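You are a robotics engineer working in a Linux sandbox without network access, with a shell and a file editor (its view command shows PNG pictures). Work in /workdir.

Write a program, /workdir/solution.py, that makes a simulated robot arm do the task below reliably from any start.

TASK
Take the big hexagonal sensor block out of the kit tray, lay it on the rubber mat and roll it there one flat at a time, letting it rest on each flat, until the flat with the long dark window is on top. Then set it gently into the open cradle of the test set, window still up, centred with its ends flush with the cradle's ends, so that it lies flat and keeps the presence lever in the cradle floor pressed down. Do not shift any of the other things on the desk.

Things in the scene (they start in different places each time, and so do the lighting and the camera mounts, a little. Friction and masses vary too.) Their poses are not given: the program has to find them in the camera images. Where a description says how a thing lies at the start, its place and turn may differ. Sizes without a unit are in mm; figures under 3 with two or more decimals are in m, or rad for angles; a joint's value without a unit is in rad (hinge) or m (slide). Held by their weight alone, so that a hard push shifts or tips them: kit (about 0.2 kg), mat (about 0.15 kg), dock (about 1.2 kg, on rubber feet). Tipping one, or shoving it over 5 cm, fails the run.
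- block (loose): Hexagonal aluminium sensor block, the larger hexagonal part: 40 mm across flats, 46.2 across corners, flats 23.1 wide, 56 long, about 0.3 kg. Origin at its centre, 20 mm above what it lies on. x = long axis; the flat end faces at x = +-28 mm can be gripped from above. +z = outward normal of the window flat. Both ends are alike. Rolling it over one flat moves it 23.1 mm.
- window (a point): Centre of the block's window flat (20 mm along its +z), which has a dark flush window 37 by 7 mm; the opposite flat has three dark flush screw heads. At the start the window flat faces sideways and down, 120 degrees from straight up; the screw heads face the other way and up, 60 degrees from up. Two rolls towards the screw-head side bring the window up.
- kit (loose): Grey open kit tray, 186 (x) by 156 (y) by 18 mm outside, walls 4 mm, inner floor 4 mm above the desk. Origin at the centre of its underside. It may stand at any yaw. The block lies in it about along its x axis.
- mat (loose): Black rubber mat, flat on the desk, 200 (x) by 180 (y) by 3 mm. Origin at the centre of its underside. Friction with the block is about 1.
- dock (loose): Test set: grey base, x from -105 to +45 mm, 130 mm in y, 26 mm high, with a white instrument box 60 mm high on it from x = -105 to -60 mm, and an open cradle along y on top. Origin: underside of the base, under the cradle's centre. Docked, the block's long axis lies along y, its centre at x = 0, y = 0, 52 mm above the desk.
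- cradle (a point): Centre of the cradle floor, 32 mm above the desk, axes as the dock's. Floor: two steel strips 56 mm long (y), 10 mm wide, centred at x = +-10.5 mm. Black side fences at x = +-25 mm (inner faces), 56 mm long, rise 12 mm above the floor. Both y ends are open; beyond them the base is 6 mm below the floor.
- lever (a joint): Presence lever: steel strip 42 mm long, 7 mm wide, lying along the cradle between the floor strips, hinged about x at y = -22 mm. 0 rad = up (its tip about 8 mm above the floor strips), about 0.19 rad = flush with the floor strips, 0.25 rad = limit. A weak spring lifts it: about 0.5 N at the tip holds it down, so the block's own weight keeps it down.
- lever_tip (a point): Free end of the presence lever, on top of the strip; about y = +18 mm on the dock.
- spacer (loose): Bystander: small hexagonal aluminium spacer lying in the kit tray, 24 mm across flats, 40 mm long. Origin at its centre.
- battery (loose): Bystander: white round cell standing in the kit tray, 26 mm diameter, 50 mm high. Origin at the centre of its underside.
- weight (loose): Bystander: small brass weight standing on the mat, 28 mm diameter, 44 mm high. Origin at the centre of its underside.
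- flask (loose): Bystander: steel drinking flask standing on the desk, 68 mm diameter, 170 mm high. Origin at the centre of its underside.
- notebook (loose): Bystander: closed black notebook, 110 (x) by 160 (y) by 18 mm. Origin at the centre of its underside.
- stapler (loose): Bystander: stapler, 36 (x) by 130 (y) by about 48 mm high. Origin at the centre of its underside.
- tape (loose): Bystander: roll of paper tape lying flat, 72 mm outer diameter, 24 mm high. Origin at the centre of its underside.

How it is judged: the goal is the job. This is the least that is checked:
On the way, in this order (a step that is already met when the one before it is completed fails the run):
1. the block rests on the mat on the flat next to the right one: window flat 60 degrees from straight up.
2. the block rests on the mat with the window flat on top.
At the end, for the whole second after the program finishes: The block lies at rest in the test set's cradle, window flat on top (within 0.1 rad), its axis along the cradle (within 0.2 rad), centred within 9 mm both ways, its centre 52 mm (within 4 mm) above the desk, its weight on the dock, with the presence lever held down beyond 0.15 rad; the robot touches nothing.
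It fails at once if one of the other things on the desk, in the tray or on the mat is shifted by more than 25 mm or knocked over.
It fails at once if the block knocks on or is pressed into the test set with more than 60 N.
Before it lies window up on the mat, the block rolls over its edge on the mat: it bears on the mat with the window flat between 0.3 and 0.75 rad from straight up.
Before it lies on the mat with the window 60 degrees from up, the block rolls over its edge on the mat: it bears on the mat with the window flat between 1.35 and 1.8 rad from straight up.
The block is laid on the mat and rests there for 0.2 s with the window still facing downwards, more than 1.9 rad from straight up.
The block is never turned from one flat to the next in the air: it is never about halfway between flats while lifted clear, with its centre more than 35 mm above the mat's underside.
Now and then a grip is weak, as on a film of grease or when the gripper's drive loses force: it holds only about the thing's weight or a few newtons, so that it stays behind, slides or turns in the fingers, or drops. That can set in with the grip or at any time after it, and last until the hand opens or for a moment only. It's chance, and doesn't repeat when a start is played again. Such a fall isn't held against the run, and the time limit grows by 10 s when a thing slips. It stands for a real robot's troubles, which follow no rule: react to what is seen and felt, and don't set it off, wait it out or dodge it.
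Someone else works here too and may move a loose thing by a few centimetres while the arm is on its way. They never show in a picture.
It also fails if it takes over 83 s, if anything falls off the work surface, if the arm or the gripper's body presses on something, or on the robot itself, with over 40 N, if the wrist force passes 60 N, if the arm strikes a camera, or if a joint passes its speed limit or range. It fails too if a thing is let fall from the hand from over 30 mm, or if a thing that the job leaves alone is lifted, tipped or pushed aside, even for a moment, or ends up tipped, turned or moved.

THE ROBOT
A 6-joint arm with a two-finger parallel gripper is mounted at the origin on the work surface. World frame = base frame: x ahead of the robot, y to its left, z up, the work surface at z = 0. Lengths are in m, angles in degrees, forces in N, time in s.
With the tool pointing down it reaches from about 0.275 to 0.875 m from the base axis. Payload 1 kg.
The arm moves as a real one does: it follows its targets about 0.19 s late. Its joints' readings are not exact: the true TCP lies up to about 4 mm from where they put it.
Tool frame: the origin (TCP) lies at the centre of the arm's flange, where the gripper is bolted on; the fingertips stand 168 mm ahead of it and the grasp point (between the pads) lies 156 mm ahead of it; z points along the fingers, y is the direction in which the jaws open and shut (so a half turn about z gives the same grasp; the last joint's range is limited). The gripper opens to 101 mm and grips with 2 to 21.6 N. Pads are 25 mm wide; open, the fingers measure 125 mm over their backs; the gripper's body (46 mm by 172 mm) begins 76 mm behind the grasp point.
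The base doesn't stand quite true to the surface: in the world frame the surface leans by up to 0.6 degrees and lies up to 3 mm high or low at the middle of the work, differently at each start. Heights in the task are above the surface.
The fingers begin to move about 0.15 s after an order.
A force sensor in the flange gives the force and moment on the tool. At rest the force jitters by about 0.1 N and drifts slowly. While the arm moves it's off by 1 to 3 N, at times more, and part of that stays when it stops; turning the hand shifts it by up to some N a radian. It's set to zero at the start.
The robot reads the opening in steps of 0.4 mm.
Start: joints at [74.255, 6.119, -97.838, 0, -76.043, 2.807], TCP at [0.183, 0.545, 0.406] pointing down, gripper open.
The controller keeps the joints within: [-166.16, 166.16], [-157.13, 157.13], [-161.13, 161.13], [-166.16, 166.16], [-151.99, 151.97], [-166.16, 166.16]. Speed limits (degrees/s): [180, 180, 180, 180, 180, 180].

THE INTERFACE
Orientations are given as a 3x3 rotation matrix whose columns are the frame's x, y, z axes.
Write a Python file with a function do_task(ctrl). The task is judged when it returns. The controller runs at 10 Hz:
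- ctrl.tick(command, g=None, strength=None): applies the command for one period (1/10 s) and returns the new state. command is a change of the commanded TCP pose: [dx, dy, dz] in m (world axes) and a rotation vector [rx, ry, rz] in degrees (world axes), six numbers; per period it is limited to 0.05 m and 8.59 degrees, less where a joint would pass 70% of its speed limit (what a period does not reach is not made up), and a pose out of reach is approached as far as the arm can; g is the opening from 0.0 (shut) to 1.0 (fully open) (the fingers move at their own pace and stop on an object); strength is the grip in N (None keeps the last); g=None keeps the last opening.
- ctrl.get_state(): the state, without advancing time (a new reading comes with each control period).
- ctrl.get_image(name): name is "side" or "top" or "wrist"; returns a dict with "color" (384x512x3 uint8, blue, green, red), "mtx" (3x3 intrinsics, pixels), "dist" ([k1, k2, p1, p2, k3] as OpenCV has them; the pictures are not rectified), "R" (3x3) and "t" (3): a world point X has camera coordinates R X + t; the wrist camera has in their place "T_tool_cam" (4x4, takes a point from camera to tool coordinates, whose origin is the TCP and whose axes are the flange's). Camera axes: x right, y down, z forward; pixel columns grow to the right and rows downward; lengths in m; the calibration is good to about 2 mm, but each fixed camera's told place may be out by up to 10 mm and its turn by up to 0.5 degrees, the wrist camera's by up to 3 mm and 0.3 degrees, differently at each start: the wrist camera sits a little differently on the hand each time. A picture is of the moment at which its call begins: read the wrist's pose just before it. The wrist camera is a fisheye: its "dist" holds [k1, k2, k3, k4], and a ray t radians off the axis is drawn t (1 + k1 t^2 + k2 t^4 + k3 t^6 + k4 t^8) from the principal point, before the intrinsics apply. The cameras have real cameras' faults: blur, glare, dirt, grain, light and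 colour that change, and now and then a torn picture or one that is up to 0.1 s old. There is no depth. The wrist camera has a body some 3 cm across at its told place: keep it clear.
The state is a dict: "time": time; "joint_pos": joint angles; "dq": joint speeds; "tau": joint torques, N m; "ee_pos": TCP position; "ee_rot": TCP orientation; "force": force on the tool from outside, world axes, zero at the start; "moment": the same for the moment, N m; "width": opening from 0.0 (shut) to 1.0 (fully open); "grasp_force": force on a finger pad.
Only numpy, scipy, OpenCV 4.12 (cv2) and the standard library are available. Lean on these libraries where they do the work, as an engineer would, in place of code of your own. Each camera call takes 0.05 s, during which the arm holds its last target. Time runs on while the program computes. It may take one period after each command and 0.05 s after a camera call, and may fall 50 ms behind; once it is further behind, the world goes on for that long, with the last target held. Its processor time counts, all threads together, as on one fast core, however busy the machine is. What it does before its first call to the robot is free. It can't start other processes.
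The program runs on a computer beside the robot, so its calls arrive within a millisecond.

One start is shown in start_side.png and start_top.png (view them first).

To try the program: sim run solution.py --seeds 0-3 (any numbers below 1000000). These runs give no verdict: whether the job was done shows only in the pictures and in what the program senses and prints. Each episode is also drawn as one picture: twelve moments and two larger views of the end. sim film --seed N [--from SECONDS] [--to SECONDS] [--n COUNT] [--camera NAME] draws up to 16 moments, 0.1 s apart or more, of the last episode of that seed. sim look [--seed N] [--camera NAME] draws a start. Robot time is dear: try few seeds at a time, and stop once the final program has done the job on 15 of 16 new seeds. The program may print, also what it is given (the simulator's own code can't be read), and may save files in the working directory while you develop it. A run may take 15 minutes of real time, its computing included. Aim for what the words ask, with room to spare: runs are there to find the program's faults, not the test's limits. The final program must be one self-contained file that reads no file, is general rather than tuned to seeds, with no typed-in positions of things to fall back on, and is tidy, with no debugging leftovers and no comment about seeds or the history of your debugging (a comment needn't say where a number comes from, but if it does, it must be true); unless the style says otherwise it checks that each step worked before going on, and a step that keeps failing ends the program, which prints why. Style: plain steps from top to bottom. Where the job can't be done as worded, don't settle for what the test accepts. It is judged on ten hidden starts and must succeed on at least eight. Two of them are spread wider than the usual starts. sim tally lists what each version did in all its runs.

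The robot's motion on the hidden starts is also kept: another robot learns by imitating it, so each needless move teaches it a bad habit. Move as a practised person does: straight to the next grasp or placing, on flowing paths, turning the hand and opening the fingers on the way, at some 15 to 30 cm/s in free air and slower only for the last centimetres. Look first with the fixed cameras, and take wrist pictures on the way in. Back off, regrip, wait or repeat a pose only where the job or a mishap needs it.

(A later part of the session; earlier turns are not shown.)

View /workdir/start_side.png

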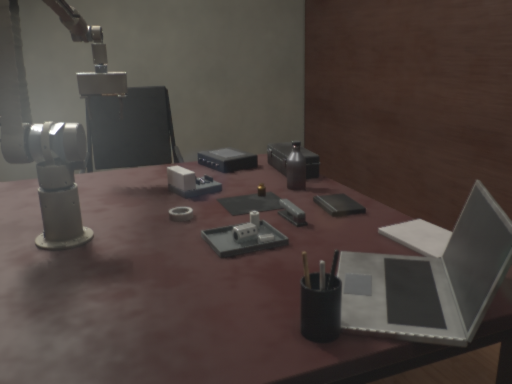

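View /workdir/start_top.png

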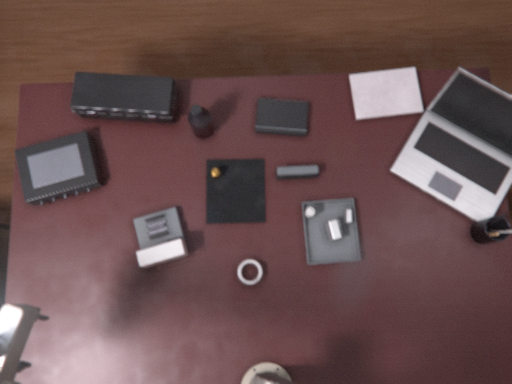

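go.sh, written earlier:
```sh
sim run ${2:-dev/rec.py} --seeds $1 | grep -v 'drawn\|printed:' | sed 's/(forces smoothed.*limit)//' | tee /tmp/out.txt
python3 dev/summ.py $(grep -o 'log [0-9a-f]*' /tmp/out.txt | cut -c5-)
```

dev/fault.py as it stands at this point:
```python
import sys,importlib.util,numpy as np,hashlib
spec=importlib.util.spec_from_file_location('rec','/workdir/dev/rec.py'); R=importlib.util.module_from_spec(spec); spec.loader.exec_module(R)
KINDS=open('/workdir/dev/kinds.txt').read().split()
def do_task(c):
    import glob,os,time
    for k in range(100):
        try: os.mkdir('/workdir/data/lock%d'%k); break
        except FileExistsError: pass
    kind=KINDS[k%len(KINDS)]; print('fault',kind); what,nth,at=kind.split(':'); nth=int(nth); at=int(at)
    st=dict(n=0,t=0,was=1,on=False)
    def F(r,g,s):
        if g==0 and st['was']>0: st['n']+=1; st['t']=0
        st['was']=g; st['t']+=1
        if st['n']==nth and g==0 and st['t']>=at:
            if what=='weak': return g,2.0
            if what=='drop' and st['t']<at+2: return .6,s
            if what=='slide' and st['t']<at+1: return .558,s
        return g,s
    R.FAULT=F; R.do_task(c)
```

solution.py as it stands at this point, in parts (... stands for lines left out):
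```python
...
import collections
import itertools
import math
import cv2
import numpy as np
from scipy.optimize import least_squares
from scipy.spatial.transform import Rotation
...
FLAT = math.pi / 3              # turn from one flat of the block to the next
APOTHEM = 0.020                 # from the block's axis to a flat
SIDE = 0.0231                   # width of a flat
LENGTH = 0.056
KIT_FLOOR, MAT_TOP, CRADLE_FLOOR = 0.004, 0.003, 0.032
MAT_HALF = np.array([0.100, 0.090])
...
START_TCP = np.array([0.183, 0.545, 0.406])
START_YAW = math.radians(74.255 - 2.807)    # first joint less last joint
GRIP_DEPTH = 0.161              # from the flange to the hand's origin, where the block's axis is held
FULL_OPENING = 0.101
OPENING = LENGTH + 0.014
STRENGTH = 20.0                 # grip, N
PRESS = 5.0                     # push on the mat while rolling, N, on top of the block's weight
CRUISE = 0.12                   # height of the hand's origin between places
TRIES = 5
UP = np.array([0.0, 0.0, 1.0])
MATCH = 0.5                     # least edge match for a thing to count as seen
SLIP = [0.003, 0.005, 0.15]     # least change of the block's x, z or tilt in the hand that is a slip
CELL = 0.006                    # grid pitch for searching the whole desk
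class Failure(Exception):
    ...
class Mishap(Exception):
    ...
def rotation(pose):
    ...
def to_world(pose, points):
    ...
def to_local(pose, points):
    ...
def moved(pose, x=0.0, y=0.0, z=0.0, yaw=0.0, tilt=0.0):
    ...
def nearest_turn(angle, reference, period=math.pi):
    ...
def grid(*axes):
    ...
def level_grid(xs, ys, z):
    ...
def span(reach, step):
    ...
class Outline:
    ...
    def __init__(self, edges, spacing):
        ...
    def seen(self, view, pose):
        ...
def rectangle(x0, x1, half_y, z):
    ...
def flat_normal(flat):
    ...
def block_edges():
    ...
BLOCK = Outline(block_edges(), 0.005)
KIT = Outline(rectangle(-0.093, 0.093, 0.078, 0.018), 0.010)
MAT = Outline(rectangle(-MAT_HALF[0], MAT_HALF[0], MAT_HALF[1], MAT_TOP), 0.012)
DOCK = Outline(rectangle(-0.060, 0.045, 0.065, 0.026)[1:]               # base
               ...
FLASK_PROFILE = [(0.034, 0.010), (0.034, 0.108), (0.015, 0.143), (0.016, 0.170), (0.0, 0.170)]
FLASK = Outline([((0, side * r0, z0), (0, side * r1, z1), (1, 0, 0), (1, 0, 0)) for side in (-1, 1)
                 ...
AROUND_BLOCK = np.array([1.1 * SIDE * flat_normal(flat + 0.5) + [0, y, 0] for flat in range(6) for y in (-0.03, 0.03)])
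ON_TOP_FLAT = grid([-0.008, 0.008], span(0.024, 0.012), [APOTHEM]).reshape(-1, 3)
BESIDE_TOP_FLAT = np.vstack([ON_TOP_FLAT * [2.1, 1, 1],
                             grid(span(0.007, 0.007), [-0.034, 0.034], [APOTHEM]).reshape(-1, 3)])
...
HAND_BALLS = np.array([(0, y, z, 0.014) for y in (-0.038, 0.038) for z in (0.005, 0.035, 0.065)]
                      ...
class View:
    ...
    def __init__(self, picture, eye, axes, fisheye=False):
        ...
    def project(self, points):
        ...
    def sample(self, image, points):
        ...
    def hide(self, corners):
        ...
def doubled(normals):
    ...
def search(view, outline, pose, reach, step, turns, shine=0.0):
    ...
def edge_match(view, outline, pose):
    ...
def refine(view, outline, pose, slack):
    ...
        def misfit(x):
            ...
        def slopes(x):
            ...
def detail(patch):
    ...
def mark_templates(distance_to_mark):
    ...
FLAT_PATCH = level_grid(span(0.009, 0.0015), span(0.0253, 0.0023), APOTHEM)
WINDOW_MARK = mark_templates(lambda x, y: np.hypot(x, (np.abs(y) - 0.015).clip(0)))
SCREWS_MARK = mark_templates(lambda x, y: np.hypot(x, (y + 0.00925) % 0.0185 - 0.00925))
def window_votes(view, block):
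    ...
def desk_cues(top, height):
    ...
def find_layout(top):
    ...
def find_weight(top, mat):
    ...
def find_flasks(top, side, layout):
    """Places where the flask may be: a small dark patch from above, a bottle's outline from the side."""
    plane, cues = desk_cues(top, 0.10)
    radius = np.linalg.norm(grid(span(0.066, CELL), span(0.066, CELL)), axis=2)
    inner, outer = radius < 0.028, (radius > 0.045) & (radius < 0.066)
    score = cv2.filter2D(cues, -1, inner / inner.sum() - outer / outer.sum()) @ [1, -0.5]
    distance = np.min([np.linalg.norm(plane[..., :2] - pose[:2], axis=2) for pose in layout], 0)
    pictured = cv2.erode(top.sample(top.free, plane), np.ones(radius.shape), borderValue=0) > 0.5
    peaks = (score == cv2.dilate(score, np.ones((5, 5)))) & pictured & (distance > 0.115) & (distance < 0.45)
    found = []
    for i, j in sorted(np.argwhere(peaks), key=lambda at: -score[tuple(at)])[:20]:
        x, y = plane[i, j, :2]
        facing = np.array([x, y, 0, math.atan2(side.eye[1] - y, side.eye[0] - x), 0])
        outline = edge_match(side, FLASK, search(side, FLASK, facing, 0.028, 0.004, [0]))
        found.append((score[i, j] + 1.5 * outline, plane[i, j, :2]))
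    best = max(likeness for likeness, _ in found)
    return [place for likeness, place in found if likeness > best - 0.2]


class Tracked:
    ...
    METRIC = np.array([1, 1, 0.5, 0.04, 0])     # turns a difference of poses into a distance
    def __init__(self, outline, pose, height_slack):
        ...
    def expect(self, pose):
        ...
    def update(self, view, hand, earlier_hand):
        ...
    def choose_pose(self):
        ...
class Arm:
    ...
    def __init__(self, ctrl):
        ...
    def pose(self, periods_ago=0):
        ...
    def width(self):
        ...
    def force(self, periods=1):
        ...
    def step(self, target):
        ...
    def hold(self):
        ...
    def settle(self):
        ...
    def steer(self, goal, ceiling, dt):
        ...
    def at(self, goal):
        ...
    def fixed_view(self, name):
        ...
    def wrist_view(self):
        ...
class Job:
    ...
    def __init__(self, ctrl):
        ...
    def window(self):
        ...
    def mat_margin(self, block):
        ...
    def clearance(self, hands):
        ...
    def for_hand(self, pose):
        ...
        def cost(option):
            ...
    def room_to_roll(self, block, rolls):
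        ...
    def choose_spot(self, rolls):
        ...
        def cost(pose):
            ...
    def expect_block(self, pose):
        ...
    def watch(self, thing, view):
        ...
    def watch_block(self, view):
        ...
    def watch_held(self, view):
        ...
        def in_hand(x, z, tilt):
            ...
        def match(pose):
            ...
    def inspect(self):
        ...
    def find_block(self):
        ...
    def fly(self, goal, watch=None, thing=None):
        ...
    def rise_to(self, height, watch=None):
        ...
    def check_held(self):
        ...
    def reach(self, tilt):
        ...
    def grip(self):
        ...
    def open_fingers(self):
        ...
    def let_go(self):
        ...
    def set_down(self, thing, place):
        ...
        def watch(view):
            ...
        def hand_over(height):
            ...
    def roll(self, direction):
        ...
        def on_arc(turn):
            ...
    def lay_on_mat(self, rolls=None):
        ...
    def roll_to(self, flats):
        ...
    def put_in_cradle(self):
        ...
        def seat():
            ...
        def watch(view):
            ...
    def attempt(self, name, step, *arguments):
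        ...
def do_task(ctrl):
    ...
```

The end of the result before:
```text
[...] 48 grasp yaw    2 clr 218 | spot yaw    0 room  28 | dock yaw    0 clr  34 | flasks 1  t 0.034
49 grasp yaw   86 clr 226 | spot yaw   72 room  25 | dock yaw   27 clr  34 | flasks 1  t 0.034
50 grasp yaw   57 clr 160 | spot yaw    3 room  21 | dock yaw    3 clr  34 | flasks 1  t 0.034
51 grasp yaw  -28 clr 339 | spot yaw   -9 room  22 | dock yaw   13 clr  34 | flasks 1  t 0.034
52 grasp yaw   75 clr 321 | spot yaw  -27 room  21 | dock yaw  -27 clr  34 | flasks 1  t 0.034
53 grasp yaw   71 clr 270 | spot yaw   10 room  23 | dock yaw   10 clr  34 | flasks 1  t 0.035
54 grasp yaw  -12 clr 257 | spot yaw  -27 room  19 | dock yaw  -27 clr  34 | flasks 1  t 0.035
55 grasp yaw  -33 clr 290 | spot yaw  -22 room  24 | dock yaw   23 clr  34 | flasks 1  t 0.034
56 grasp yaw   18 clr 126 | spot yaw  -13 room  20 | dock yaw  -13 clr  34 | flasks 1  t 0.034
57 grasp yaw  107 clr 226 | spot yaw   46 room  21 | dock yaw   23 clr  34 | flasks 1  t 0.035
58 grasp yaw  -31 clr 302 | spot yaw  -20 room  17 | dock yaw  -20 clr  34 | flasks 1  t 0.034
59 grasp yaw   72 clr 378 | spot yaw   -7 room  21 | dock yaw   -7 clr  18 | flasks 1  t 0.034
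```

```bash
cd /workdir; python3 - <<'E'
s=open('solution.py').read()
a='''    best = max(likeness for likeness, _ in found)
    return [place for likeness, place in found if likeness > best - 0.2]'''
assert a in s
s=s.replace(a,'''    found.sort(key=lambda option: -option[0])
    return [place for likeness, place in found[:2] if likeness > found[0][0] - 0.2]''')
open('solution.py','w').write(s)
s=open('dev/fault.py').read()
s=s.replace("            if what=='slide' and st['t']<at+1: return .558,s","            if what=='slide' and st['t']<at+1: return .5575,s\n            if what=='loose': return .565,s")
open('dev/fault.py','w').write(s)
E
echo "loose:2:4 loose:3:13 drop:4:11 drop:4:15 drop:4:19 slide:4:9 slide:1:12 drop:1:10" > dev/kinds.txt; rm -rf data/lock*; bash dev/go.sh 26-33 dev/fault.py
```

View /workdir/pics/ends.png

```text
seed 26: ran (27.72 s, 0.52 s of it while the program computed)
  peaks : {'wrist_N': 11.61, 'joint_speed': 0.47}
    fault loose:2:4
    While trying to roll the window to the upper side: the block did not roll with the hand.
    The block lies in the cradle, window up.
    log 3a88 end 26.27
seed 27: ran (31.79 s, 0.69 s of it while the program computed)
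  peaks : {'wrist_N': 8.91, 'joint_speed': 0.37}; upsets: ['dock was moved 32 mm at 1.8 s']
    fault loose:3:13
    While trying to roll the window to the top: the block did not roll with the hand.
    The block lies in the cradle, window up.
    log b88e end 30.34
seed 28: ran (51.74 s, 0.89 s of it while the program computed)
  peaks : {'wrist_N': 9.34, 'joint_speed': 0.45}
    fault drop:4:15
    While trying to set the block into the cradle: the block slipped out of the fingers.
    The block lies in the cradle, window up.
    log 9f6f end 50.23
seed 29: ran (30.01 s, 0.66 s of it while the program computed)
  peaks : {'wrist_N': 8.97, 'joint_speed': 0.46}
    fault drop:4:11
    While trying to set the block into the cradle: the block slipped out of the fingers.
    The block lies in the cradle, window up.
    log cba0 end 28.56
seed 30: ran (30.71 s, 0.51 s of it while the program computed)
  peaks : {'wrist_N': 11.7, 'joint_speed': 0.47}
    fault drop:4:19
    While trying to roll the window to the top: the block did not roll with the hand.
    The block lies in the cradle, window up.
    log a3f3 end 29.26
seed 31: ran (31.54 s, 0.64 s of it while the program computed)
  peaks : {'wrist_N': 8.12, 'joint_speed': 0.33}; upsets: ['dock was moved 18 mm at 26.8 s']
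    fault slide:4:9
    While trying to set the block into the cradle: the block slipped out of the fingers.
    The block lies in the cradle, window up.
    log 9ef7 end 30.09
seed 32: ran (24.97 s, 0.57 s of it while the program computed)
  peaks : {'wrist_N': 6.88, 'joint_speed': 0.43}
    fault slide:1:12
    The block lies in the cradle, window up.
    log e29a end 23.52
seed 33: ran (30.12 s, 0.72 s of it while the program computed)
  peaks : {'wrist_N': 7.83, 'joint_speed': 0.37}
    fault drop:1:10
    While trying to lay the block on the mat: the block slipped out of the fingers.
    The block lies in the cradle, window up.
    log e9dc end 28.61
8 run
# 3a88 grip@3.4 let_go@7.6 grip@9.3 let_go@10.5 grip@11.8 let_go@14.7 grip@17.3 let_go@20.4 grip@22.1 let_go@25.4
  roll r0.43 t-30 N: 10 4 3 3 3 3 4 4 4 | shear 5.6 J5 -19 J3 -152
  roll r0.43 t-30 N: 6 8 12 12 9 7 6 7 9 11 11 10 10 10 10 10 11 11 11 11 11 10 10 9 8 5 | shear 5.9 J5 -20 J3 -152
  roll r0.45 t-30 N: 13 7 2 3 7 11 13 10 7 6 8 9 10 10 10 11 10 9 11 10 11 9 9 9 8 7 3 | shear 7.4 J5 -19 J3 -149
  BLOCK n57 med 0.80 low 4  MAT n10 med 0.65 low 1  DOCK n9 med 0.87 low 0  held min 0.67 shift -0.3
  end offset [ 0.3 -0.5 52. ] 0.7
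# b88e grip@5.1 let_go@8.7 grip@10.4 let_go@13.5 grip@16.1 let_go@17.9 grip@19.9 let_go@22.9 grip@24.6 let_go@29.3
  roll r0.53 t-30 N: 7 9 10 8 7 8 9 9 10 9 10 9 10 11 10 11 10 10 10 10 11 10 10 9 8 6 4 | shear 4.7 J5 -14 J3 -136
  roll r0.55 t-30 N: 11 8 4 3 5 9 11 11 10 9 4 3 3 3 3 | shear 5.8 J5 -14 J3 -133
  roll r0.55 t-30 N: 9 7 6 7 8 10 10 9 9 9 9 10 10 10 9 10 10 11 11 11 10 10 8 9 8 5 | shear 4.4 J5 -14 J3 -133
  BLOCK n63 med 0.90 low 0  MAT n10 med 0.84 low 0  DOCK n11 med 0.52 low 5  held min 0.64 shift 2.5
  end offset [ 1.4  1.2 52. ] -1.7
# 9f6f grip@3.7 let_go@7.5 grip@9.2 let_go@12.1 grip@14.7 let_go@17.8 grip@19.5 find_block@21.7 grip@24.7 let_go@27.9 grip@29.6 let_go@32.7 grip@35.3 let_go@38.3 grip@40.9 let_go@44.0 grip@45.7 let_go@49.2
  roll r0.48 t-30 N: 8 9 7 6 7 8 9 10 9 9 9 9 9 9 10 11 10 10 11 11 10 8 9 8 5 3 | shear 4.1 J5 -21 J3 -140
  roll r0.50 t-30 N: 12 8 3 2 6 10 10 8 8 9 9 9 9 9 9 9 10 9 10 10 10 9 8 8 7 5 3 | shear 5.4 J5 -20 J3 -137
  roll r0.53 t+30 N: 2 3 5 6 6 6 6 6 5 5 5 5 6 6 7 8 8 7 6 5 5 5 5 5 4 4 5 | shear 2.7 J5 -18 J3 -136
  roll r0.51 t+30 N: 2 3 5 6 8 9 9 9 8 8 7 7 6 6 5 6 6 7 7 7 6 5 4 3 4 8 11 | shear 3.7 J5 -19 J3 -139
  roll r0.49 t+30 N: 2 2 4 7 9 9 9 9 8 7 6 7 6 6 6 5 6 6 7 7 6 5 4 4 3 7 10 | shear 4.4 J5 -20 J3 -142
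  BLOCK n116 med 0.83 low 0  MAT n18 med 0.57 low 1  DOCK n16 med 0.80 low 0  held min 0.14 shift -0.8
  end offset [ 0.3 -1.2 52. ] -0.0
# cba0 grip@3.4 let_go@7.1 grip@8.8 let_go@11.8 grip@14.4 let_go@17.3 grip@19.0 find_block@20.6 grip@23.8 let_go@27.5
  roll r0.48 t-30 N: 7 8 10 10 8 7 6 6 7 7 8 9 9 8 9 9 9 10 9 9 8 8 8 7 6 6 | shear 3.6 J5 -41 J3 -130
  roll r0.49 t-30 N: 10 9 7 6 6 6 7 6 7 9 8 8 8 8 9 9 9 9 9 9 8 9 8 7 7 6 | shear 4.2 J5 -40 J3 -129
  BLOCK n65 med 0.74 low 2  MAT n10 med 0.51 low 5  DOCK n10 med 0.80 low 0  held min 0.48 shift 0.5
  end offset [-0.7 -0.2 52. ] -1.0
# a3f3 grip@3.8 let_go@8.1 grip@9.8 let_go@12.8 grip@15.4 let_go@17.3 grip@19.4 let_go@22.6 grip@24.4 let_go@28.2
  roll r0.50 t+30 N: 2 3 5 7 8 8 7 7 6 5 4 5 3 3 3 3 3 3 4 4 4 5 4 5 5 6 9 | shear 2.8 J5 -20 J3 -145
  roll r0.47 t+30 N: 2 3 4 4 3 4 3 2 2 4 4 3 3 3 3 | shear 2.0 J5 -47 J3 -125
  roll r0.47 t+30 N: 1 2 4 7 9 9 8 7 6 6 4 3 3 3 3 3 3 3 3 5 8 13 14 11 6 4 5 8 | shear 6.5 J5 -23 J3 -148
  BLOCK n66 med 0.81 low 2  MAT n14 med 0.73 low 0  DOCK n10 med 0.86 low 0  held min 0.56 shift 0.4
  end offset [ 0.6  0.2 52. ] -0.6
# 9ef7 grip@5.9 let_go@10.1 grip@11.8 let_go@14.7 grip@17.3 let_go@20.3 grip@22.0 find_block@22.8 grip@25.2 let_go@29.0
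  roll r0.60 t-30 N: 5 7 8 8 9 8 9 8 9 9 9 7 9 9 10 9 9 9 10 9 9 9 8 8 7 7 | shear 3.7 J5 -23 J3 -122
  roll r0.62 t-30 N: 10 8 4 4 5 7 8 9 9 10 10 9 9 8 9 9 10 9 9 9 9 8 8 8 8 8 | shear 4.9 J5 -23 J3 -119
  BLOCK n61 med 0.85 low 0  MAT n9 med 0.80 low 0  DOCK n10 med 0.86 low 0  held min 0.58 shift 2.7
  end offset [ 1.1 -0.2 52. ] -1.0
# e29a grip@4.9 let_go@8.6 grip@10.3 let_go@13.3 grip@16.1 let_go@17.9 grip@19.0 let_go@22.5
  roll r0.62 t-30 N: 6 8 8 8 8 9 9 9 8 9 9 10 10 10 11 10 11 11 11 11 11 10 10 10 9 7 3 | shear 3.9 J5 -21 J3 -124
  roll r0.64 t-30 N: 9 6 5 6 6 6 6 6 6 7 6 7 7 6 6 | shear 3.0 J5 -22 J3 -121
  BLOCK n48 med 0.91 low 0  MAT n9 med 0.86 low 0  DOCK n9 med 0.93 low 0  held min 0.74 shift 0.0
  end offset [ 0.5  0.9 52. ] -1.0
# e9dc grip@3.7 find_block@5.2 grip@8.5 let_go@12.4 grip@14.1 let_go@17.2 grip@19.8 let_go@22.8 grip@24.5 let_go@27.7
  roll r0.58 t+30 N: 2 3 5 6 8 9 9 8 7 7 7 7 6 7 7 6 8 8 8 7 6 5 4 3 4 6 9 | shear 4.8 J5 -14 J3 -134
  roll r0.55 t+30 N: 1 2 4 6 8 9 9 9 9 9 8 7 8 8 8 8 8 8 8 8 7 7 5 4 4 4 7 | shear 4.7 J5 -15 J3 -138
  BLOCK n63 med 0.85 low 0  MAT n11 med 0.85 low 0  DOCK n10 med 0.89 low 0  held min 0.38 shift 0.1
  end offset [-1.7 -0.3 52. ] 0.0
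```

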